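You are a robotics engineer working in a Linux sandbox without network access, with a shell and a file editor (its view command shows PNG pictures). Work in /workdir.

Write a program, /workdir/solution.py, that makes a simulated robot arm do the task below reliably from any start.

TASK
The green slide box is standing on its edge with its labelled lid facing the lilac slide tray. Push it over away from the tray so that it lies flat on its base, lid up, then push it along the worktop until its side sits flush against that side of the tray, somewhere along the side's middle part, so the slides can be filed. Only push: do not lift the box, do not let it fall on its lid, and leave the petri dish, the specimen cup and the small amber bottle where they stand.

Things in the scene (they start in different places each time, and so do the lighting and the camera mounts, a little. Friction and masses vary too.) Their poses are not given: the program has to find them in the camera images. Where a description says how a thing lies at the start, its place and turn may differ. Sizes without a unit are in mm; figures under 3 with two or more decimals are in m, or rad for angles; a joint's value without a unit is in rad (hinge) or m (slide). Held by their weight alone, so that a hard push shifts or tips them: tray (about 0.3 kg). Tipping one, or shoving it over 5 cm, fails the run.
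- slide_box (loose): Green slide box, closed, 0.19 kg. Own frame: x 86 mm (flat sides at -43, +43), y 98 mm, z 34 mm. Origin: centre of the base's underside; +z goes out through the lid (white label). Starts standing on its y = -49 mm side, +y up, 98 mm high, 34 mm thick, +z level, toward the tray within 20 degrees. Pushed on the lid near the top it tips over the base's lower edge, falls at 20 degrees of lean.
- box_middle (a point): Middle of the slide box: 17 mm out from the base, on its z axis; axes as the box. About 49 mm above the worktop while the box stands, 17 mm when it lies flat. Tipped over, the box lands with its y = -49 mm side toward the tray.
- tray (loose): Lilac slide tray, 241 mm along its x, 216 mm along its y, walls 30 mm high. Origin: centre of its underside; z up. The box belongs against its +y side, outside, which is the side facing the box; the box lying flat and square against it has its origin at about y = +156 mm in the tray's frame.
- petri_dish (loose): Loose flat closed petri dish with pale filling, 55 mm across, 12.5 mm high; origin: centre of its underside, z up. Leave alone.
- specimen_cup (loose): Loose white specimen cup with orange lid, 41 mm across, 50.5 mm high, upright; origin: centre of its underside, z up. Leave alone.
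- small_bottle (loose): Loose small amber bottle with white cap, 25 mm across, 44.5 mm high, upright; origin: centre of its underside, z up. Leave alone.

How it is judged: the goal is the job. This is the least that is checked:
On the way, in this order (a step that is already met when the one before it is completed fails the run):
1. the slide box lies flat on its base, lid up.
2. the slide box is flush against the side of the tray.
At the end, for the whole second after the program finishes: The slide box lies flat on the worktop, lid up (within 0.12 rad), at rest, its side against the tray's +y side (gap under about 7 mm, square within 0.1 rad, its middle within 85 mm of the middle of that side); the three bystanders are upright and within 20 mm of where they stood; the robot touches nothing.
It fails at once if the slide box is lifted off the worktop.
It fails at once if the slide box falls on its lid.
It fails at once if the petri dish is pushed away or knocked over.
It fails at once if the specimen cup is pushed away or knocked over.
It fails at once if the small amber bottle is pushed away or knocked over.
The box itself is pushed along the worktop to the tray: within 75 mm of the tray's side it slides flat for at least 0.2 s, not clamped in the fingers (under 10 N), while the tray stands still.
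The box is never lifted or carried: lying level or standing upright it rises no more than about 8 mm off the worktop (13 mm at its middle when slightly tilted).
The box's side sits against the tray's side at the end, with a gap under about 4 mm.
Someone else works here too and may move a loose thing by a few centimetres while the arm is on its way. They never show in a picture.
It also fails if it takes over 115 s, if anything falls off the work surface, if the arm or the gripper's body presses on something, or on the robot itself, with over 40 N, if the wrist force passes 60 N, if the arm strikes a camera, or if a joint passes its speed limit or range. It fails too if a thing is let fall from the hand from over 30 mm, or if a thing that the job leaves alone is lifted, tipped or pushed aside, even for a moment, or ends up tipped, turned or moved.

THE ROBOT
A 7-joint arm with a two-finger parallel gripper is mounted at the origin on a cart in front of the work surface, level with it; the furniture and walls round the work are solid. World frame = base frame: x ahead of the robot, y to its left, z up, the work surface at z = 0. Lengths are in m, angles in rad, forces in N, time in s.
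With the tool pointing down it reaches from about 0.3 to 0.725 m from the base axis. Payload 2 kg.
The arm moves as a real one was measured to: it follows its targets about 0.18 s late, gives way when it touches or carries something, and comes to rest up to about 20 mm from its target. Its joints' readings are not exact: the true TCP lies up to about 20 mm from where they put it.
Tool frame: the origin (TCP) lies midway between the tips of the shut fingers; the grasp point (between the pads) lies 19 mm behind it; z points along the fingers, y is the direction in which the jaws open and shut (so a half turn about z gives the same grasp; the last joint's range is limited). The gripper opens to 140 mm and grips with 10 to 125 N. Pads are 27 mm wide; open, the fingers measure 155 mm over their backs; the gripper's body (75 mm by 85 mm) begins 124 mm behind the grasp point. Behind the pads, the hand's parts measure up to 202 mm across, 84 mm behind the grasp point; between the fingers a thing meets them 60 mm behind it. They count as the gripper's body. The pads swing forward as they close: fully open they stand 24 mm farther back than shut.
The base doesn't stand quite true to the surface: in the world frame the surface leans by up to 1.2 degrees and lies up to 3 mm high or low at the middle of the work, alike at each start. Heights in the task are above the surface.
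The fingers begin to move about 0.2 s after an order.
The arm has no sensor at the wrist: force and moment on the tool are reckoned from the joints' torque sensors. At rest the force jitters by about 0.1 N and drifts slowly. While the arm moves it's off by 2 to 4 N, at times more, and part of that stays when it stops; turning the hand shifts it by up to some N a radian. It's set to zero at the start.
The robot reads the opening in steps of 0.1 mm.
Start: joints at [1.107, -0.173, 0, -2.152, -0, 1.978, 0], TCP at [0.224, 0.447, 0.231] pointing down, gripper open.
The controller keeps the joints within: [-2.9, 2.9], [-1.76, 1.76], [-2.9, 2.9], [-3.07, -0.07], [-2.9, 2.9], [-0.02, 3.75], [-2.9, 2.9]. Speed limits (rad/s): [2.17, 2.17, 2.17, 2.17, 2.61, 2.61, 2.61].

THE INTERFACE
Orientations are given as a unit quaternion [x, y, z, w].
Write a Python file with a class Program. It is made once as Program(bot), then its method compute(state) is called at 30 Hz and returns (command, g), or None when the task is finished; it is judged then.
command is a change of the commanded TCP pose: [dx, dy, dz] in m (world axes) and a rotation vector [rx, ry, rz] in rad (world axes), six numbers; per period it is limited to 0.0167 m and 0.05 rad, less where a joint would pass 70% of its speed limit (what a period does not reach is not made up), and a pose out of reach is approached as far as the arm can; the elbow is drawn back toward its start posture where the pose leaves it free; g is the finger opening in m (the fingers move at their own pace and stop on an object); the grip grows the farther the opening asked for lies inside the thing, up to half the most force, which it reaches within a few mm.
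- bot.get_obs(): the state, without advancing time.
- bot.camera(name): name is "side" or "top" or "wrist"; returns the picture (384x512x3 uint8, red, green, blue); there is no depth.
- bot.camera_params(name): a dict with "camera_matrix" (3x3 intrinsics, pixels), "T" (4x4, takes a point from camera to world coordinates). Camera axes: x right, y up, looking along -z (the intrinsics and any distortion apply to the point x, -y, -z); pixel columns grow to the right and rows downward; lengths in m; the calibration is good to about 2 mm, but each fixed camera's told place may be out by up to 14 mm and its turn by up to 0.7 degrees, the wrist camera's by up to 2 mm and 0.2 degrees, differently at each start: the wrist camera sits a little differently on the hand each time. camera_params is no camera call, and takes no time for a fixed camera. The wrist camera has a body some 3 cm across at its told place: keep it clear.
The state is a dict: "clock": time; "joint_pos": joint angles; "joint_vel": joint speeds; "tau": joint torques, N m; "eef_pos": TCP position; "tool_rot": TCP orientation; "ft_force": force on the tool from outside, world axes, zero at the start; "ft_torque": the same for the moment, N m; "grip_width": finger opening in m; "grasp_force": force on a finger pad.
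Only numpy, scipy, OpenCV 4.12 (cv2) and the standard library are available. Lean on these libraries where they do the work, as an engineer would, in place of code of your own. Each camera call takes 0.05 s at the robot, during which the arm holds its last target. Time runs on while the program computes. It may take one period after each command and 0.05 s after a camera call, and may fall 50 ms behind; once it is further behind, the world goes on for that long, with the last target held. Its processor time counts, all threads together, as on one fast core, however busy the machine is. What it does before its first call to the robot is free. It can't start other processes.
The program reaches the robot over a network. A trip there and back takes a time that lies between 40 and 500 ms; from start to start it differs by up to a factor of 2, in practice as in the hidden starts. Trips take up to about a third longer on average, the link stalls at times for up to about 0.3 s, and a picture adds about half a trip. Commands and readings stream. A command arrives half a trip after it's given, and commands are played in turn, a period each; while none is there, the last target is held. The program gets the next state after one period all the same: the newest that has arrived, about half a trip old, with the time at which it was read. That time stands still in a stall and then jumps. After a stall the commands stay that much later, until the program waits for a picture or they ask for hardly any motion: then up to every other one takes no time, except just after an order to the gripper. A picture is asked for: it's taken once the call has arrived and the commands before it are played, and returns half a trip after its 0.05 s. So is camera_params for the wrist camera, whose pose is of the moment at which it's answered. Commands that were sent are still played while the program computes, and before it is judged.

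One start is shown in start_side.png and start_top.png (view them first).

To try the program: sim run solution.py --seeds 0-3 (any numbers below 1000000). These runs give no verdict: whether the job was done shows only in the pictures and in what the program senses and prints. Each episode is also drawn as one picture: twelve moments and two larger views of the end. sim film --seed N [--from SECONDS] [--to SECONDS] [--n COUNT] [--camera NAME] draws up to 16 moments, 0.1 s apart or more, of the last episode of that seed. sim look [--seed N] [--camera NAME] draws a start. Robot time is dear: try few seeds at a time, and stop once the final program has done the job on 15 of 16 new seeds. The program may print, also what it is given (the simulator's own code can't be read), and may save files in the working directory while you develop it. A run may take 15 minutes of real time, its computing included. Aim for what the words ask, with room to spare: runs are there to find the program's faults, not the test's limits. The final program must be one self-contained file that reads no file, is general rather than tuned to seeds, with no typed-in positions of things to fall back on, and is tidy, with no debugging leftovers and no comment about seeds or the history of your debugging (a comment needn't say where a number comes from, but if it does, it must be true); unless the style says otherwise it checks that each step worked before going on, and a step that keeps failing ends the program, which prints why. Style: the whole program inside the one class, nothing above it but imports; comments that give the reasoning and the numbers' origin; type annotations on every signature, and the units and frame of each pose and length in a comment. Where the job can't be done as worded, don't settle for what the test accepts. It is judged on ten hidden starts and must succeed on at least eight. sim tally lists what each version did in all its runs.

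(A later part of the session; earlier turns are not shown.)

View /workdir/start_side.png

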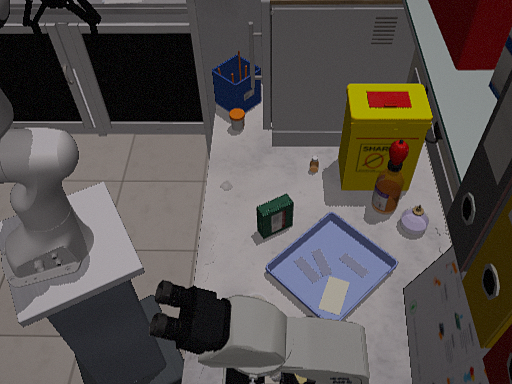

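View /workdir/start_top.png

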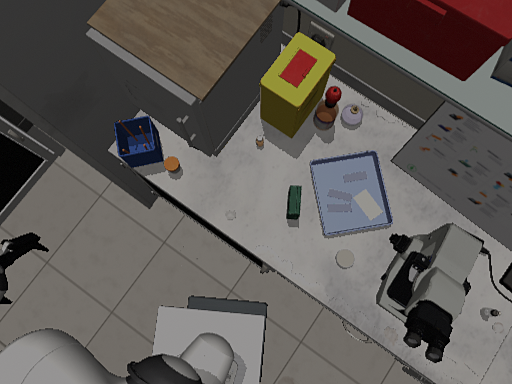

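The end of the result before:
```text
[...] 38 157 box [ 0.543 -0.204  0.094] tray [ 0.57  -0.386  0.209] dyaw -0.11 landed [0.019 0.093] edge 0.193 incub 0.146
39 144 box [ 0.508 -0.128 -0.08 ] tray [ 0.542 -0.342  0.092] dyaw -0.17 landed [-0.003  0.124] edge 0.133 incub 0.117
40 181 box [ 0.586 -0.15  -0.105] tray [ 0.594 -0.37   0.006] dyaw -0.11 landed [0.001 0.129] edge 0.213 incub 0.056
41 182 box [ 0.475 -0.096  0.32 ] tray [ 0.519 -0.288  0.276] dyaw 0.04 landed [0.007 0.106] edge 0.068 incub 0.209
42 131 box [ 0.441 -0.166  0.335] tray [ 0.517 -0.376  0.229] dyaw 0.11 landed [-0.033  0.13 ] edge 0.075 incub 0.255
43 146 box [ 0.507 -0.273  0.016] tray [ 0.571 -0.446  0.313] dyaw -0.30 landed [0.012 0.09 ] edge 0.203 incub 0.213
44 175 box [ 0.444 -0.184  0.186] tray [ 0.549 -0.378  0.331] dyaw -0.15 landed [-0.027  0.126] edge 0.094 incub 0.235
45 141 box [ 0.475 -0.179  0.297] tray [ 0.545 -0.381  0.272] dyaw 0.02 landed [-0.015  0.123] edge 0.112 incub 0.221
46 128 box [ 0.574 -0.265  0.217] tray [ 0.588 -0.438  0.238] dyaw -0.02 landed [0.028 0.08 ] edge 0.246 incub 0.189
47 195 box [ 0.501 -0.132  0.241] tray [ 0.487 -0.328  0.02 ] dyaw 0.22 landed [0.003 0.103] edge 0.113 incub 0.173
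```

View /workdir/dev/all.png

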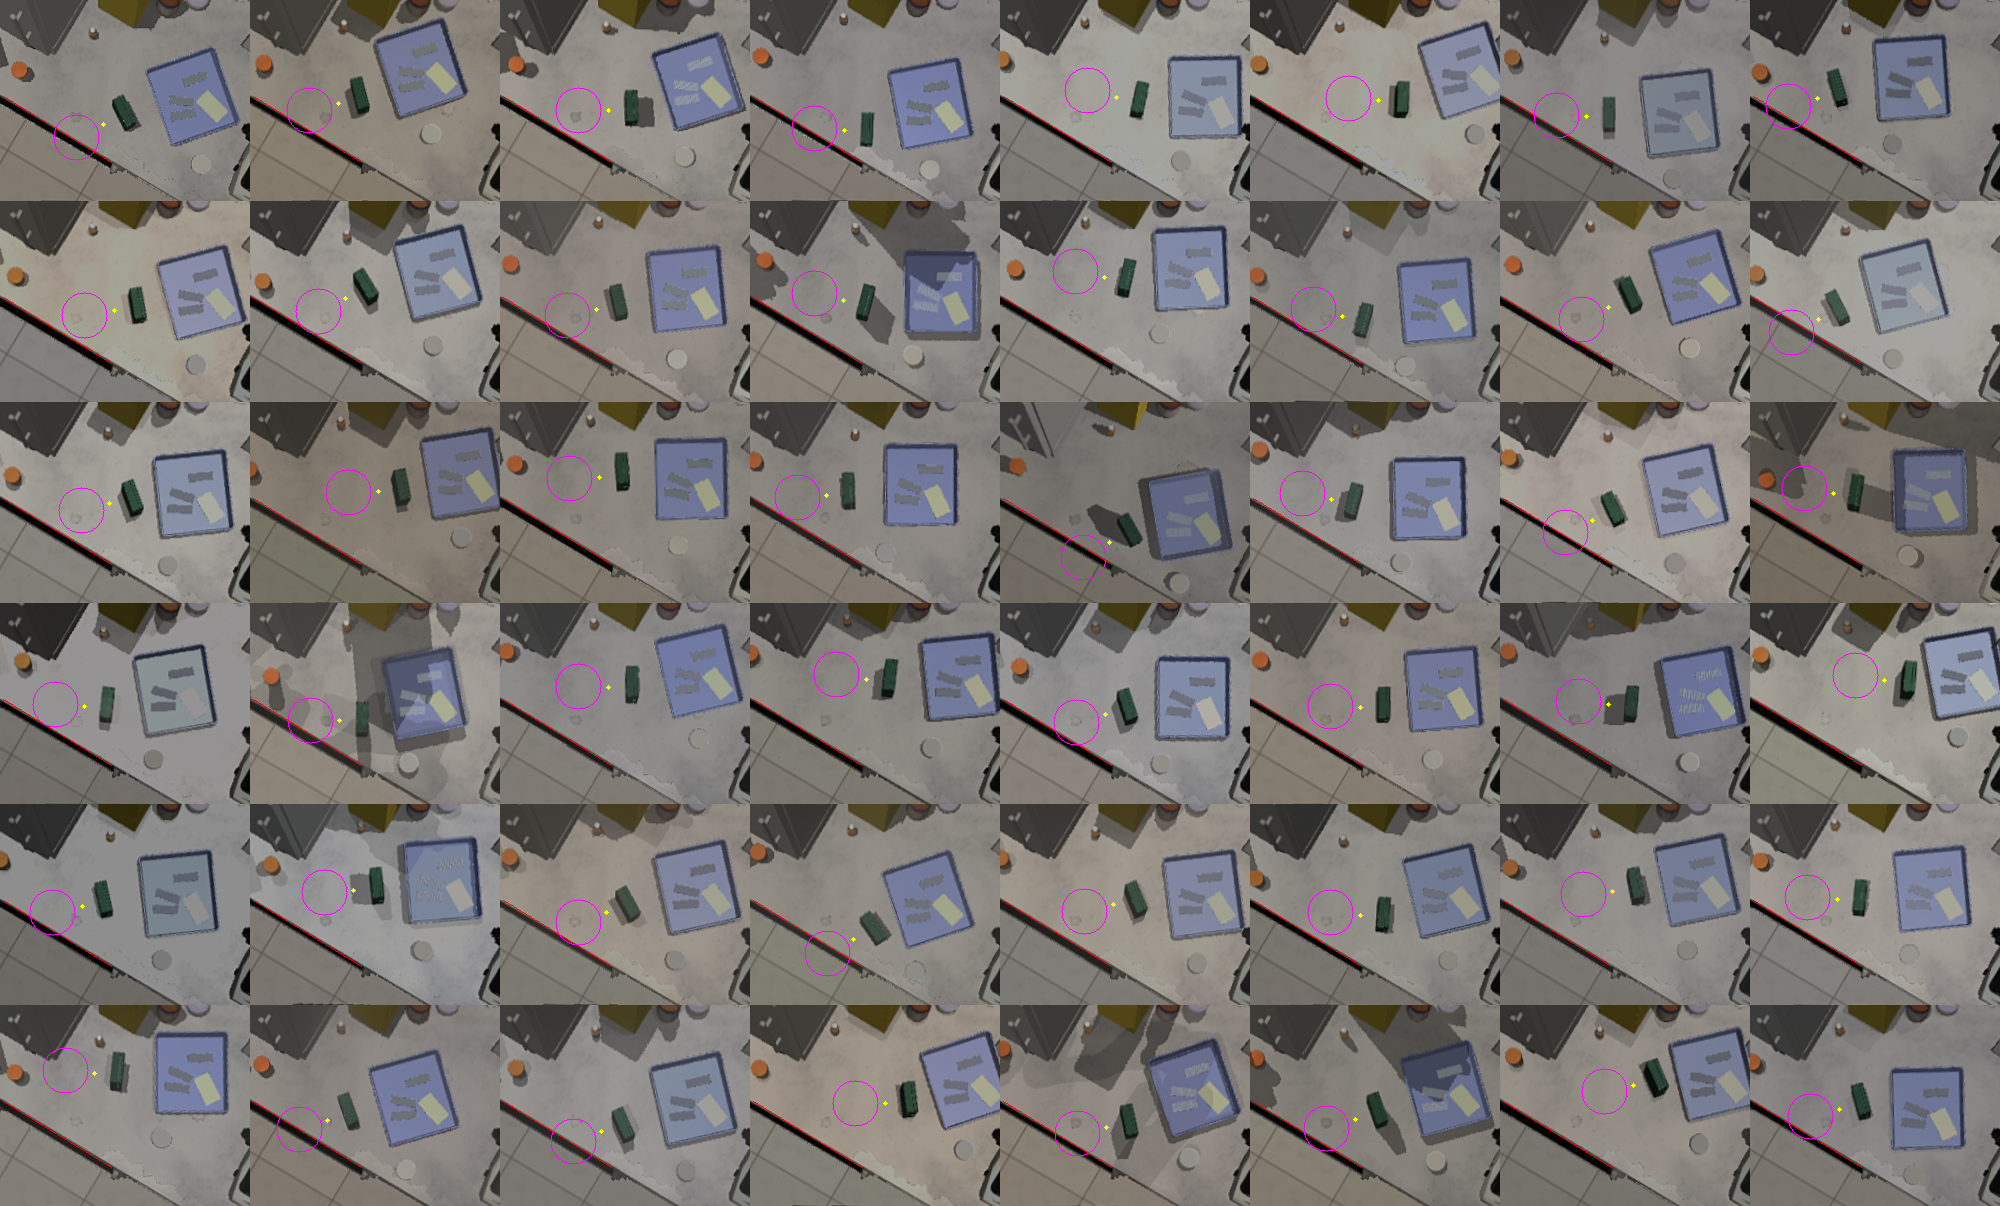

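```bash
cd /workdir; cat > solution.py <<'E'
from typing import Any, Callable, Generator, Optional

import cv2
import numpy as np
from scipy.ndimage import gaussian_filter1d, map_coordinates
from scipy.optimize import least_squares
from scipy.spatial.transform import Rotation


class Program:
    """Tip the slide box onto its base, then push it flush against the tray.

    The top camera only tells the arm where to look. All else is measured with
    the wrist camera, whose pose comes from the same joint readings as the
    TCP's, so that their error cancels between a thing and the fingers. The
    forces of the job (1 to 3 N) drown in the force estimate's error, and the
    link is slow, so the arm works in short moves and looks after each one.

    Lengths are in m, angles in rad, times in s. "World" is the base frame as
    the joint readings give it. A *pose* is [x, y, z, yaw] in the world: the
    middle of a thing's footprint on the worktop, and its turn about the
    vertical. A pose's own frame has x along the tray's side (or across the
    box), y pointing from the tray toward the box and beyond, and z up.
    """

    Steps = Generator[np.ndarray, None, None]  # yields one command a period
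    RATE = 30  # commands a second

    # Shapes, from the task: half size along own x, along own y, and height (m),
    # then how far the foot stands in from the top (m).
    STANDING = (0.043, 0.017, 0.098, 0.0)
    FLAT = (0.043, 0.049, 0.034, 0.0)
    TRAY = (0.1205, 0.108, 0.029, 0.004)
    FLUSH_Y = 0.157  # m, tray frame: the flat box's middle when they touch
    PAD_HALF = 0.0135  # m along tool x: the pads push with their narrow edges

    # Two fingers this far apart (m) both bear on the 86 mm face with some
    # 15 mm to spare sideways, so the box turns with the hand and cannot spin.
    OPENING = 0.046
    PUSH_HEIGHT = 0.016  # m above the worktop: half way up the flat box
    PUSH_STEP = 0.025  # m between looks; the camera sees 50 mm beyond the box
    OVERTRAVEL = 0.0015  # m past touching, to close the gap despite sight errors
    MAX_FORCE = 15.0  # N of change in a move: well over the estimate's 2 to 4 N
    ATTEMPTS = 3
    DEADLINE = 103.0  # s; leaves time to lift the hand within the 115 s allowed

    def __init__(self, bot: Any) -> None:
        self.bot = bot
        self.state = bot.get_obs()
        self.box = np.zeros(4)  # pose; set by the first picture
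        self.tray = np.zeros(4)  # pose; set by the first picture
        self.box_shape = self.STANDING
        self.camera = bot.camera_params("wrist")
        # 4x4, camera to tool frame; the arm is still, so the two poses agree.
        self.mount = np.linalg.inv(self.tool_matrix()) @ self.camera["T"]
        self.steps = self.job()

    def compute(self, state: dict) -> Optional[tuple[np.ndarray, float]]:
        self.state = state
        command = next(self.steps, None)
        return None if command is None else (command, self.OPENING)

    # ------------------------------------------------------------- the job

    def job(self) -> Steps:
        try:
            yield from self.persist("finding the box and the tray", self.find_things)
            yield from self.persist("tipping the box", self.tip_box)
            yield from self.persist("pushing the box to the tray", self.push_box)
        except (RuntimeError, TimeoutError) as reason:
            print(f"Stopped: {reason}")
            yield from self.lift_hand()

    def persist(self, name: str, step: Callable[[], Steps]) -> Steps:
        """Run a step, which raises RuntimeError if its checks fail, until it works."""
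        for attempt in range(1, self.ATTEMPTS + 1):
            try:
                yield from step()
                return
            except RuntimeError as reason:
                print(f"{name}, attempt {attempt}: {reason}")
                yield from self.lift_hand()
        raise RuntimeError(f"{name} failed {self.ATTEMPTS} times")

    def find_things(self) -> Steps:
        """Place both things to a few cm, from the top camera."""
        image, camera = self.bot.camera("top"), self.bot.camera_params("top")
        green, lilac, _ = self.segment(image)
        # From above the box shows its top and part of a face: some 1.5 footprints.
        box_rect = self.blob_of_size(green, camera, 0.07, 1.5 * 0.086 * 0.034)
        tray_rect = self.blob_of_size(lilac, camera, 0.03, 0.241 * 0.216)
        # Of the tray's four sides, +y is the one that faces the box.
        yaws = np.radians(tray_rect[2]) + np.arange(4) * np.pi / 2
        toward = np.subtract(box_rect[0], tray_rect[0])
        yaw = yaws[np.argmax(np.cos(yaws) * toward[1] - np.sin(yaws) * toward[0])]
        self.tray = np.array([*tray_rect[0], 0.0, yaw])
        # The box's long side lies within 20 degrees of the tray's.
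        yaw += (np.radians(box_rect[2]) - yaw + np.pi / 4) % (np.pi / 2) - np.pi / 4
        self.box = np.array([*box_rect[0], 0.0, yaw])
        yield np.zeros(6)

    def tip_box(self) -> Steps:
        """Push high on the lid, away from the tray, and see that the box lies flat."""
        yield from self.survey()
        if self.box_shape == self.STANDING:
            touch = -self.STANDING[1] - self.PAD_HALF  # TCP's y at the lid, box frame
            # Down beside the lid, with 25 mm of room for the arm's wander.
            yield from self.come_down(touch - 0.025, 0.125, 0.070)
            # The box tips before it slides if friction exceeds 17 mm / height,
            # so the fingers meet it high, at 77 mm. They rise as that spot of
            # the lid does, lest they hold it down. It falls after 27 mm
            # (20 degrees); 48 mm leaves room for the arm's shortfall.
            yield from self.move(self.beside(self.box, 0, touch + 0.048, 0.092), 0.03)
            # It turns about its far edge, so its middle goes on 17 + 49 mm.
            self.box = self.beside(self.box, 0, self.STANDING[1] + self.FLAT[1], 0)
            yield from self.lift_hand()
            yield from self.survey()
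        if self.box_shape != self.FLAT:
            raise RuntimeError("the box is still standing")

    def push_box(self) -> Steps:
        """Steer the flat box to the tray, let go, and see that it is flush."""
        touch = self.FLAT[1] + self.PAD_HALF  # TCP's y at the back face, box frame
        if self.box_shape != self.FLAT or not self.surveyed:
            yield from self.survey()
        self.surveyed = False
        yield from self.come_down(touch + 0.016, 0.055, self.PUSH_HEIGHT)
        closing = 0  # pushes made that were meant to reach the tray
        while True:
            _, gap, _ = self.placement()
            if closing and (gap < 0.0015 or closing == 3):
                break
            finger_x, finger_y = self.local(self.box, self.state["eef_pos"])
            if abs(finger_x) > 0.016:
                raise RuntimeError("a finger is about to slip off the box")
            if finger_y > touch + 0.006:
                # Not yet touching: come up straight, and steer from the next look.
                goal = self.beside(self.box, 0, -min(0.003, max(gap, 0)), 0)
                finger_x = 0.0
            else:
                # Stop 8 mm short once, so that the last push is short and exact.
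                last = gap < 0.012
                length = gap + self.OVERTRAVEL if last else min(self.PUSH_STEP, gap - 0.008)
                goal = self.steer(max(length, 0.0))
                closing += last
            yield from self.move(self.beside(goal, finger_x, touch, self.PUSH_HEIGHT), 0.03)
            self.box = goal
            self.look(close=True)
        yield from self.lift_hand()
        yield from self.survey()
        along, gap, skew = self.placement()
        result = f"gap {gap * 1e3:.1f} mm, skew {skew:.3f} rad, {along * 1e3:.0f} mm off the middle"
        if self.box_shape != self.FLAT or gap > 0.003 or abs(skew) > 0.05 or abs(along) > 0.08:
            raise RuntimeError(f"the box is not in place: {result}")
        print(f"The box lies against the tray: {result}")

    def steer(self, length: float) -> np.ndarray:
        """The pose the box should have after a push of this length (m)."""
        along, gap, skew = self.placement()
        # Head for the middle of the side while there is room, and be square
        # for the last 30 mm.
        room = np.clip((gap - length - 0.03) / 0.04, 0, 1)
        aim = room * np.clip(-along / 0.2, -0.25, 0.25)
        # The box stays on both fingers while the line of the push passes
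        # between them. Turning by 7 rad/m moves that line about 9 mm off centre
        # (curvature times the square of the box's 36 mm radius of friction),
        # crabbing by 0.15 rad another 7 mm, of the 23 mm there are.
        turn = np.clip(aim - skew, -7 * length, 7 * length)
        crab = np.clip(-along / 0.3, -0.15, 0.15) if gap > 0.02 else 0.0
        heading = turn / 2 + crab
        goal = self.beside(self.box, length * np.sin(heading), -length * np.cos(heading), 0)
        goal[3] += turn
        return goal

    def placement(self) -> tuple[float, float, float]:
        """The flat box in the tray's frame: x (m), mean gap (m), skew (rad)."""
        along, out = self.local(self.tray, self.box)
        return along, out - self.FLUSH_Y, self.wrap(self.box[3] - self.tray[3])

    def survey(self) -> Steps:
        """Look down from where the box and the tray's near side are both in view."""
        for _ in range(self.ATTEMPTS):
            expected = self.box.copy()
            # The camera rides 80 mm to the tray's side of the TCP: from here the
            # fingers hide nothing, and they pass 70 mm over a standing box.
            yield from self.move(self.beside(expected, 0, 0.025, 0.17), 0.2)
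            self.look(close=False)
            if np.linalg.norm(self.box[:2] - expected[:2]) < 0.035:
                self.surveyed = True
                return
        raise RuntimeError("the box is never where it was last seen")

    def come_down(self, y: float, above: float, height: float) -> Steps:
        """Lower the TCP beside the box, to (0, y, height) in the box's frame (m).

        It halts at the height `above`, clear of the box's top. Someone may have
        moved the box meanwhile, so it looks there and again at the bottom.
        """
        for _ in range(self.ATTEMPTS + 1):
            yield from self.move(self.beside(self.box, 0, y, above), 0.1)
            self.look(close=True)
            if np.linalg.norm(self.local(self.box, self.state["eef_pos"]) - [0, y]) < 0.007:
                break
        else:
            raise RuntimeError("the hand does not get into line with the box")
        yield from self.move(self.beside(self.box, 0, y, height), 0.04)
        self.look(close=True)
        if np.linalg.norm(self.local(self.box, self.state["eef_pos"]) - [0, y]) > 0.014:
            raise RuntimeError("the box is no longer in front of the fingers")

    # -------------------------------------------------------------- motion

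    def move(self, target: np.ndarray, speed: float) -> Steps:
        """Take the TCP to a pose at a mean speed (m/s), fingers down, and settle.

        The arm rests up to 20 mm short of its command, by much the same amount
        while it keeps its direction. So each move is reckoned from where the arm
        is, not from where it was sent, which carries that amount along.
        """
        if self.state["clock"] > self.DEADLINE:
            raise TimeoutError("out of time")
        # Tall equipment lines the back of the bench, so far out the hand leans
        # toward the robot. It leans about the line of the push, which keeps the
        # pads' edges upright; 0.14 rad lowers one fingertip by only 4 mm.
        lean = np.interp(np.hypot(target[0], target[1]), [0.47, 0.57], [0.0, 0.14])
        # Tool x along the pose's y puts the camera on the tray's side.
        wanted = Rotation.from_euler("ZXZ", [target[3] + np.pi / 2, np.pi - lean, 0.0])
        turn = (wanted * Rotation.from_quat(self.state["tool_rot"]).inv()).as_rotvec()
        change = np.r_[target[:3] - self.state["eef_pos"], turn]
        force = np.array(self.state["ft_force"])
        sent = np.zeros(6)
        for command in self.ramp(change, speed):
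            if np.linalg.norm(self.state["ft_force"] - force) > self.MAX_FORCE:
                break
            sent += command
            yield command
        else:
            yield from self.settle()
        if np.linalg.norm(self.state["ft_force"] - force) > self.MAX_FORCE:
            yield from self.ramp(-sent * min(1.0, 0.04 / np.linalg.norm(sent[:3])), 0.08)
            yield from self.settle()
            raise RuntimeError("the hand met something")

    def lift_hand(self) -> Steps:
        """Rise to where the fingers clear a standing box, without dragging the box."""
        tcp = np.array(self.state["eef_pos"])
        rise = self.box[2] + 0.13 - tcp[2]
        if rise < 0.01:
            return
        if rise > 0.08:
            # Down beside the flat box: back off first. Of these 22 mm the
            # joints' friction swallows about half when the arm reverses.
            back = self.beside(self.box, 0, 0.022, 0.004) - self.box
            yield from self.ramp(np.r_[back[:3], 0, 0, 0], 0.03)
        yield from self.ramp(np.array([0, 0, rise, 0, 0, 0]), 0.1)
        yield from self.settle()

    def ramp(self, change: np.ndarray, speed: float) -> Steps:
        """Share out a change (m, rotation vector; world axes) with a smooth start and end."""
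        # 0.5 rad/s keeps the joints far from their speed limits.
        seconds = max(np.linalg.norm(change[:3]) / speed, np.linalg.norm(change[3:]) / 0.5, 0.4)
        done = 0.5 - 0.5 * np.cos(np.linspace(0, np.pi, int(seconds * self.RATE) + 1))
        for share in np.diff(done):
            yield share * change

    def settle(self) -> Steps:
        """Wait until the commands are played and the arm has stopped."""
        for _ in range(8):  # the arm follows 0.18 s late
            yield np.zeros(6)
        # This call is answered only after the commands before it, whatever the delay.
        self.bot.camera_params("wrist")
        mark = self.bot.get_obs()
        for _ in range(int(1.5 * self.RATE)):
            yield np.zeros(6)
            if self.state["clock"] - mark["clock"] > 0.15:
                if np.linalg.norm(self.state["eef_pos"] - mark["eef_pos"]) < 0.0004:
                    return
                mark = self.state

    # --------------------------------------------------------------- sight

    def look(self, close: bool) -> None:
        """Update the poses from a wrist picture; the arm must be at rest.

        A survey must show both things and tells whether the box stands or lies.
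        From close up the tray may be out of view, and its last pose then holds.
        """
        image = self.bot.camera("wrist")
        self.state = self.bot.get_obs()
        self.camera["T"] = self.tool_matrix() @ self.mount
        green, lilac, black = self.segment(image)

        # The fingers can hide both things, and the box can hide the tray.
        edge = self.outline(image, lilac, black | green, (-0.5, -0.5, 1.0), 5)
        tray, share = self.fit(edge, self.TRAY, self.tray, free_height=not close)
        if share > 0.7:
            self.tray = tray
        elif not close or self.placement()[1] < 0.03 and self.box_shape == self.FLAT:
            raise RuntimeError("the tray is not to be seen")

        # A finger may cut the box in two, hence the wide bridge.
        edge = self.outline(image, green, black, (-0.5, 1.0, -0.5), 35)
        if not close:
            self.box[2] = self.tray[2]  # the large tray gives the better height
        shapes = [self.box_shape] if close else [self.STANDING, self.FLAT]
        fits = [self.fit(edge, s, self.box, close and s == self.FLAT) for s in shapes]
        best = int(np.argmax([share for _, share in fits]))
        if fits[best][1] < 0.6:
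            raise RuntimeError("the box is not to be seen")
        self.box, self.box_shape = fits[best][0], shapes[best]
        if not close and self.box_shape == self.FLAT and not self.shows_label(green):
            raise RuntimeError("the box lies without its label up")

    def shows_label(self, green: np.ndarray) -> bool:
        """Whether the flat box's top has a patch that is not green."""
        top = self.project(self.corners((0.035, 0.04, self.FLAT[2], 0.0), self.box)[4:])
        inside = cv2.fillConvexPoly(np.zeros_like(green), np.int32(top), 1)
        return cv2.mean(green, inside)[0] < 0.85

    @staticmethod
    def segment(image: np.ndarray) -> list[np.ndarray]:
        """Masks of green, lilac and black (the gripper), by ratios that shade leaves alone."""
        smooth = cv2.GaussianBlur(image.astype(np.float32), (0, 0), 0.8)
        # The bright greyish pixels, mostly worktop, give the light's tint.
        sample = smooth[::4, ::4].reshape(-1, 3)
        sample = sample[np.ptp(sample, axis=1) < 0.25 * sample.max(axis=1)]
        sample = sample[sample.sum(axis=1) >= np.percentile(sample.sum(axis=1), 70)]
        tint = np.median(sample / sample.mean(axis=1, keepdims=True), axis=0)
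        r, g, b = cv2.split(np.log(smooth / tint + 10))  # 10 levels quiet the dark noise
        black = smooth.max(axis=2) < 22
        green = (g - r > 0.13) & (g - b > 0.03) & ~black
        lilac = (b - r > 0.10) & (b - g > -0.01) & ~black
        kernel = np.ones((3, 3), np.uint8)
        return [cv2.morphologyEx(np.uint8(m), cv2.MORPH_OPEN, kernel) for m in (green, lilac, black)]

    @staticmethod
    def blob_of_size(mask: np.ndarray, camera: dict, height: float, area: float) -> tuple:
        """The blob within reach whose area (m2) at a world height (m) is nearest this one.

        Returns its cv2 rotated rectangle in world x, y (m, degrees).
        """
        to_ray = camera["T"][:3, :3] @ np.diag([1, -1, -1]) @ np.linalg.inv(camera["camera_matrix"])
        eye = camera["T"][:3, 3]
        best, best_error = None, np.log(2.5)  # a size 2.5 times off is something else
        for contour in cv2.findContours(mask, cv2.RETR_EXTERNAL, cv2.CHAIN_APPROX_SIMPLE)[0]:
            rays = np.c_[contour[:, 0], np.ones(len(contour))] @ to_ray.T
            points = eye + rays * (height - eye[2]) / rays[:, 2:]
            rect = cv2.minAreaRect(np.float32(points[:, :2]))
            error = abs(np.log((np.prod(rect[1]) + 1e-9) / area))
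            if 0.25 < np.hypot(*rect[0]) < 0.85 and error < best_error:
                best, best_error = rect, error
        if best is None:
            raise RuntimeError("the top camera does not show the box and the tray")
        return best

    @staticmethod
    def outline(
        image: np.ndarray, mask: np.ndarray, hidden: np.ndarray, colour: tuple, bridge: int
    ) -> np.ndarray:
        """Points (pixels, N x 2) on the true outline of the mask's largest thing.

        Pieces less than `bridge` pixels apart count as one thing. `colour`
        weighs red, green and blue so that the thing is high and any grey is zero.
        """
        pieces = cv2.findContours(mask, cv2.RETR_EXTERNAL, cv2.CHAIN_APPROX_NONE)[0]
        pieces = [piece for piece in pieces if cv2.contourArea(piece) > 60]
        if not pieces:
            return np.zeros((0, 2))
        solid = cv2.drawContours(np.zeros_like(mask), pieces, -1, 1, cv2.FILLED)
        _, labels = cv2.connectedComponents(cv2.dilate(solid, np.ones((bridge, bridge), np.uint8)))
        largest = np.argmax(np.bincount(labels[solid > 0]))
        pieces = [piece for piece in pieces if labels[piece[0, 0, 1], piece[0, 0, 0]] == largest]
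        hull = cv2.convexHull(np.vstack(pieces))
        strength = image.astype(np.float32) @ np.float32(colour)
        hidden = cv2.dilate(hidden, np.ones((3, 3), np.uint8))
        across = np.arange(-2.5, 3.01, 0.5)  # pixels outward; spans the lens's blur
        found = []
        for piece in pieces:
            pixels = piece[:, 0].astype(float)
            line = gaussian_filter1d(pixels, 2, axis=0, mode="wrap")
            tangent = np.roll(line, -1, axis=0) - np.roll(line, 1, axis=0)
            normal = tangent[:, ::-1] * [-1, 1] / (np.hypot(*tangent.T)[:, None] + 1e-9)
            rows_columns = (line[:, None] + across[:, None] * normal[:, None]).T[::-1]
            profile = map_coordinates(strength, rows_columns, order=1, mode="nearest")
            profile = gaussian_filter1d(profile, 1.5, axis=1, mode="wrap")
            # The share of the thing's colour, summed across the edge, places it
            # to a fraction of a pixel whatever the mask's threshold.
            inner, outer = profile[:2].mean(axis=0), profile[-2:].mean(axis=0)
            share = np.clip((profile - outer) / np.maximum(inner - outer, 1e-3), 0, 1)
            offset = across[0] + np.trapezoid(share, across, axis=0)
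            # Both things are convex: dents are labels, cards or fingers. Nor is the
            # border of the picture, or of something in front, an outline.
            keep = np.array([cv2.pointPolygonTest(hull, tuple(p), True) < 2 for p in pixels])
            keep &= map_coordinates(hidden, rows_columns[:, -1], order=0, cval=1) == 0
            keep &= inner - outer > 4
            found.append((line + offset[:, None] * normal)[keep])
        return np.vstack(found)

    def fit(
        self, edge: np.ndarray, shape: tuple, guess: np.ndarray, free_height: bool
    ) -> tuple[np.ndarray, float]:
        """The pose whose silhouette runs through the edge points, and the share it meets.

        With `free_height` the known size also gives the worktop's height.
        """
        if len(edge) < 50:
            return guess, 0.0
        # Pixels per m and per rad: the guess decides only what the edge leaves open.
        hold = np.array([20.0, 20.0, 300.0 if free_height else 3e4, 1.0])

        def misses(pose: np.ndarray) -> np.ndarray:
            """Each point's distance outside the silhouette, in pixels."""
            hull = self.project(self.corners(shape, pose))
            hull = hull[cv2.convexHull(np.float32(hull), returnPoints=False)[:, 0]]
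            side = np.roll(hull, -1, axis=0) - hull
            normal = side[:, ::-1] * [1, -1] / np.hypot(*side.T)[:, None]
            return (edge @ normal.T - (hull * normal).sum(axis=1)).max(axis=1)

        def cost(pose: np.ndarray, scale: float) -> np.ndarray:
            """Misses far over `scale` pixels (hinges, round corners) count for little."""
            return np.r_[scale * np.arcsinh(misses(pose) / scale), hold * (pose - guess)]

        pose = guess
        for scale in (8.0, 0.5):
            pose = least_squares(
                cost, pose, args=(scale,), x_scale=[0.01, 0.01, 0.01, 0.1], ftol=1e-4, max_nfev=30
            ).x
        return pose, float(np.mean(np.abs(misses(pose)) < 1.5))

    # ------------------------------------------------------------ geometry

    def tool_matrix(self) -> np.ndarray:
        """4x4, tool frame to world (m)."""
        matrix = np.eye(4)
        matrix[:3, :3] = Rotation.from_quat(self.state["tool_rot"]).as_matrix()
        matrix[:3, 3] = self.state["eef_pos"]
        return matrix

    def project(self, points: np.ndarray) -> np.ndarray:
        """World points (m, N x 3) to pixels of the last wrist picture."""
        seen = (points - self.camera["T"][:3, 3]) @ self.camera["T"][:3, :3] * [1, -1, -1]
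        pixels = seen @ self.camera["camera_matrix"].T
        return pixels[:, :2] / pixels[:, 2:]

    @staticmethod
    def corners(shape: tuple, pose: np.ndarray) -> np.ndarray:
        """A shape's four lower, then four upper corners in the world (m)."""
        half_x, half_y, height, inset = shape
        signs = np.array([[1, 1, 0], [1, -1, 0], [-1, -1, 0], [-1, 1, 0]])
        lower = signs * [half_x - inset, half_y - inset, 0]
        upper = signs * [half_x, half_y, 0] + [0, 0, height]
        return Rotation.from_rotvec([0, 0, pose[3]]).apply(np.r_[lower, upper]) + pose[:3]

    @staticmethod
    def beside(pose: np.ndarray, x: float, y: float, z: float) -> np.ndarray:
        """The pose at x, y, z (m) in a pose's own frame, turned as that one is."""
        return pose + np.r_[Rotation.from_rotvec([0, 0, pose[3]]).apply([x, y, z]), 0.0]

    @staticmethod
    def local(pose: np.ndarray, point: np.ndarray) -> np.ndarray:
        """A world point's x, y (m) in a pose's own frame."""
        return Rotation.from_rotvec([0, 0, -pose[3]]).apply(point[:3] - pose[:3])[:2]

    @staticmethod
    def wrap(angle: float) -> float:
        """The same angle within -pi to pi."""
        return (angle + np.pi) % (2 * np.pi) - np.pi
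E
sed -i 's/Rotation.from_euler("ZXZ", \[target\[3\] + np.pi \/ 2, np.pi - lean, 0.0\])/Rotation.from_euler("xz", [np.pi - lean, target[3] + np.pi \/ 2])/' solution.py
cat > dev/tail.py <<'E'

import pickle as _pk, os as _os
_Base=Program
class Program(_Base):
    TOUCH=False
    def __init__(s,bot):
        s.rec=[];s.trace=[];s._cam=bot.camera;s.last=None
        class B:
            get_obs=staticmethod(bot.get_obs);camera_params=staticmethod(bot.camera_params)
            def camera(_,n):
                s.last=bot.camera(n);return s.last
        s.id='%d'%int(bot.camera_params('top')['T'][0,3]*1e6)
        np.set_printoptions(precision=1,suppress=True,linewidth=170)
        super().__init__(B()); s.shares=[]; print('id',s.id)
    def fit(s,*a,**k):
        r=super().fit(*a,**k); s.shares.append('%d:%.2f'%(len(a[0]),r[1])); return r
    def look(s,close):
        s.shares=[];pre=(s.box.copy(),s.tray.copy(),s.box_shape)
        try: super().look(close)
        finally:
            s.rec.append(dict(im=s.last,cam=dict(s.camera),st=s.state,pre=pre,box=s.box.copy(),tray=s.tray.copy(),shape=s.box_shape,close=close))
            print('%.1f'%s.state['clock'],'c' if close else 'S','F' if s.box_shape==s.FLAT else 'U','box',s.box*1e3,'tray',s.tray*1e3,'pl',np.array(s.placement())*1e3,'tcp',np.r_[s.local(s.box,s.state['eef_pos']),s.state['eef_pos'][2]-s.box[2]]*1e3,*s.shares)
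    def job(s):
        yield from super().job()
        if s.TOUCH:
            yield from s.move(s.beside(s.box,0,.09,.04),.1)
            yield from s.move(s.beside(s.box,0,.09,.016),.04); s.look(True)
            f=s.state['ft_force'][2]
            for i in range(14):
                yield from s.ramp(np.array([0,0,-.002,0,0,0]),.01); yield from s.settle()
                print('z %.1f f %.1f'%(s.state['eef_pos'][2]*1e3,s.state['ft_force'][2]-f),end='; ')
                if s.state['ft_force'][2]-f>5:break
            yield from s.lift_hand()
    def compute(s,st):
        r=super().compute(st); s.trace.append((st['clock'],*st['eef_pos'],*st['ft_force'],*st['joint_pos'],st['grasp_force']))
        if r is None: _pk.dump((s.rec,np.array(s.trace)),open('/workdir/dev/r_%s.pkl'%s.id,'wb'))
        return r
E
cat solution.py dev/tail.py | sed 's/TOUCH=False/TOUCH=True/' > dev/d.py; sim run dev/d.py --seeds 0,24
```

```text
seed 0: stopped at 48.58 s: the program stopped with an error, or used up its computing time (48.58 s, 0.63 s of it while the program computed)
  peaks (forces smoothed over 0.04 s; joint_speed as a share of its limit): {'wrist_N': 2.26, 'joint_speed': 0.42}
  printed:
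    Traceback (most recent call last):
      File "/workdir/dev/d.py", line 502, in compute
        r=super().compute(st); s.trace.append((st['clock'],*st['eef_pos'],*st['ft_force'],*st['joint_pos'],st['grasp_force']))
      File "/workdir/dev/d.py", line 60, in compute
        command = next(self.steps, None)
      File "/workdir/dev/d.py", line 494, in job
        yield from s.move(s.beside(s.box,0,.09,.016),.04); s.look(True)
                                                           ~~~~~~^^^^^^
      File "/workdir/dev/d.py", line 486, in look
        try: super().look(close)
             ~~~~~~~~~~~~^^^^^^^
      File "/workdir/dev/d.py", line 299, in look
        raise RuntimeError("the tray is not to be seen")
    RuntimeError: the tray is not to be seen
    id 237037
    6.0 S U box [ 450.9 -179.5    5.1  461.6] tray [ 506.5 -384.     5.1  333. ] pl [ 14.3  54.5 128.6] tcp [ -2.7  40.3 163.2] 327:0.97 179:0.98 179:0.55
    8.6 c U box [ 451.3 -179.6    5.1  486.3] tray [ 504.7 -383.1    5.1  337.5] pl [ 17.   52.7 148.8] tcp [ -0.9 -53.9 123.7] 506:0.96 84:0.85
    11.2 c U box [ 450.6 -178.6    5.1  509.3] tray [ 505.3 -381.7    5.   340.7] pl [ 16.4  52.7 168.6] tcp [  1.8 -60.9  72.1] 565:0.96 79:0.87
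    18.0 S F box [ 416.3 -117.1    5.   514.9] tray [ 506.  -387.8    5.   324.6] pl [  1.3 128.2 190.3] tcp [  0.1  20.5 172.3] 98:0.90 226:0.17 226:0.95
    20.7 c F box [ 416.6 -111.6    4.2  520.7] tray [ 506.  -387.8    5.   324.6] pl [  3.3 133.4 196.1] tcp [-13.2  76.   58.6] 0:0.00 340:0.86
    22.5 c F box [ 416.5 -111.4    3.7  522.2] tray [ 506.  -387.8    5.   324.6] pl [  3.3 133.6 197.7] tcp [-0.5 77.1 56.3] 0:0.00 345:0.88
    25.0 c F box [ 416.3 -110.6    3.8  523.1] tray [ 506.  -387.8    5.   324.6] pl [  3.4 134.4 198.5] tcp [-0.1 78.3 14.8] 0:0.00 414:0.85
    26.9 c F box [ 416.2 -110.8    3.7  523.8] tray [ 506.  -387.8    5.   324.6] pl [  3.2 134.2 199.3] tcp [ 0.2 66.7 15.7] 0:0.00 397:0.87
    29.3 c F box [ 428.9 -129.1    3.5  376.4] tray [ 506.  -387.8    5.   324.6] pl [  9.4 112.8  51.8] tcp [ 2.6 60.2 15.4] 0:0.00 390:0.85
    31.3 c F box [ 439.8 -151.4    3.9  278.8] tray [ 506.  -387.8    5.   324.6] pl [ 12.7  88.2 -45.8] tcp [ 2.8 60.1 14.7] 0:0.00 326:0.84
    33.4 c F box [ 444.  -173.1    3.5  242.3] tray [ 510.1 -382.2    5.   368.5] pl [  13.7   61.9 -126.2] tcp [ 2.4 60.2 15.9] 73:0.89 373:0.85
    35.5 c F box [ 448.6 -196.8    3.2  350.5] tray [ 510.1 -382.2    5.   368.5] pl [  9.5  38.1 -18. ] tcp [ 2.4 60.3 16. ] 116:0.59 382:0.85
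    37.6 c F box [ 455.7 -219.5    3.2  371.1] tray [ 507.6 -379.9    5.   339.1] pl [ 4.3 11.5 31.9] tcp [ 2.4 60.2 16.4] 186:0.78 374:0.85
    39.5 c F box [ 458.5 -232.3    3.   347.3] tray [ 507.3 -379.     5.   340.7] pl [ 3.1 -2.4  6.6] tcp [ 2.6 60.2 16.5] 362:0.90 376:0.84
    44.0 S F box [ 458.5 -236.5    6.1  339.7] tray [ 505.6 -383.7    6.1  337.5] pl [ 4.3 -2.5  2.2] tcp [ -0.2  29.7 171. ] 362:0.97 239:0.16 239:0.97
    The box lies against the tray: gap -2.5 mm, skew 0.002 rad, 4 mm off the middle
    48.4 c F box [ 458.5 -236.5    6.1  339.7] tray [ 505.6 -383.7    6.1  337.5] pl [ 4.3 -2.5  2.2] tcp [ 1.4 92.  15.1] 142:0.61
seed 24: ran (73.38 s, 0.92 s of it while the program computed)
  peaks (forces smoothed over 0.04 s; joint_speed as a share of its limit): {'wrist_N': 11.13, 'joint_speed': 0.32}
  printed:
    id 226034
    5.5 S U box [ 490.  -131.1    5.2 -116.9] tray [ 541.9 -332.8    5.2  162.5] pl [ -18.7   50.4 -279.4] tcp [-31.2  51.7 163.1] 319:0.97 210:0.62 210:0.36
    8.6 c U box [ 490.6 -132.9    5.2 -109.9] tray [ 540.7 -332.     5.2  169. ] pl [ -15.9   47.7 -278.8] tcp [ -1.6 -51.7 124.7] 497:0.96 81:0.79
    11.5 c U box [ 490.7 -131.4    5.2  -74.7] tray [ 541.2 -330.4    5.2  172. ] pl [ -15.7   47.7 -246.7] tcp [  3.4 -59.2  71.5] 561:0.96 68:0.87
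    18.6 S U box [495.6 -65.5   5.2 -74.7] tray [ 541.2 -330.4    5.2  172. ] pl [   0.5  111.7 -246.7] tcp [  0.4  29.2 169.1] 44:0.00
    tipping the box, attempt 1: the tray is not to be seen
    20.6 S F box [497.4 -57.3   4.3 -68. ] tray [ 543.2 -334.9    4.3  160.7] pl [  -0.8  124.4 -228.7] tcp [ -0.6  16.2 170.1] 187:0.99 244:0.16 244:1.00
    23.4 c F box [496.9 -53.5   3.3 -62.4] tray [ 543.2 -334.9    4.3  160.7] pl [  -0.6  128.3 -223.1] tcp [-7.8 73.  61.2] 29:0.00 344:0.88
    25.4 c F box [496.9 -53.4   3.3 -62.4] tray [ 543.2 -334.9    4.3  160.7] pl [  -0.6  128.3 -223.1] tcp [ 0.3 78.5 56.5] 32:0.00 360:0.88
    28.1 c F box [496.6 -52.5   3.6 -60.6] tray [ 543.2 -334.9    4.3  160.7] pl [  -0.8  129.3 -221.3] tcp [ 0.6 77.1 15.1] 21:0.00 417:0.86
    30.1 c F box [496.1 -53.6   3.5 -69.4] tray [ 543.2 -334.9    4.3  160.7] pl [  -1.5  128.3 -230.1] tcp [ 1.8 63.5 15.2] 0:0.00 387:0.86
    32.6 c F box [501.5 -81.5   3.5 108.4] tray [ 543.2 -334.9    4.3  160.7] pl [ -0.6  99.9 -52.3] tcp [ 2.  63.  11.9] 0:0.00 382:0.85
    35.0 c F box [ 503.8 -107.8    3.2  163.4] tray [ 543.2 -334.9    4.3  160.7] pl [-2.5 73.6  2.7] tcp [ 2.2 63.  13.4] 0:0.00 381:0.86
    37.4 c F box [ 502.8 -131.5    3.1  168. ] tray [ 543.2 -334.9    4.3  160.7] pl [-7.3 50.3  7.3] tcp [ 1.8 63.  15.2] 80:0.57 376:0.86
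    39.7 c F box [ 505.7 -156.2    3.   160.2] tray [ 542.5 -328.9    4.3  164.8] pl [-7.9 19.4 -4.5] tcp [ 1.8 63.  19.9] 166:0.84 380:0.87
    41.6 c F box [ 506.5 -167.9    3.3  163.6] tray [ 542.4 -328.     4.4  168.3] pl [-8.5  6.8 -4.7] tcp [ 1.7 63.1 19.8] 452:0.94 377:0.91
    43.6 c F box [ 507.8 -176.6    3.1  167.8] tray [ 542.1 -327.3    4.4  168.8] pl [-8.5 -2.6 -1. ] tcp [ 1.8 63.  17.2] 353:0.91 376:0.89
    48.6 S F box [ 507.5 -181.     4.5  162.5] tray [ 540.9 -332.1    4.5  166.2] pl [-7.9 -2.5 -3.7] tcp [  2.3  30.2 169.1] 354:0.97 250:0.11 250:0.98
    The box lies against the tray: gap -2.5 mm, skew -0.004 rad, -8 mm off the middle
    53.3 c F box [ 508.1 -176.3    3.1  167.8] tray [ 542.7 -329.     4.5  166. ] pl [-8.9 -0.7  1.8] tcp [-1.1 85.5 17.1] 148:0.79 405:0.86
    z 20.3 f 0.0; z 18.1 f -0.6; z 16.1 f -1.5; z 14.1 f -1.2; z 12.1 f -0.2; z 10.1 f -0.6; z 8.1 f -1.2; z 6.1 f -1.3; z 4.9 f 1.9; z 4.9 f 2.0; z 4.9 f 2.9; z 4.8 f 4.7; z 4.8 f 6.3; 
seed 0 drawn, picture: /workdir/pics/film_5_0.png
seed 24 drawn, picture: /workdir/pics/film_5_24.png
2 run
```

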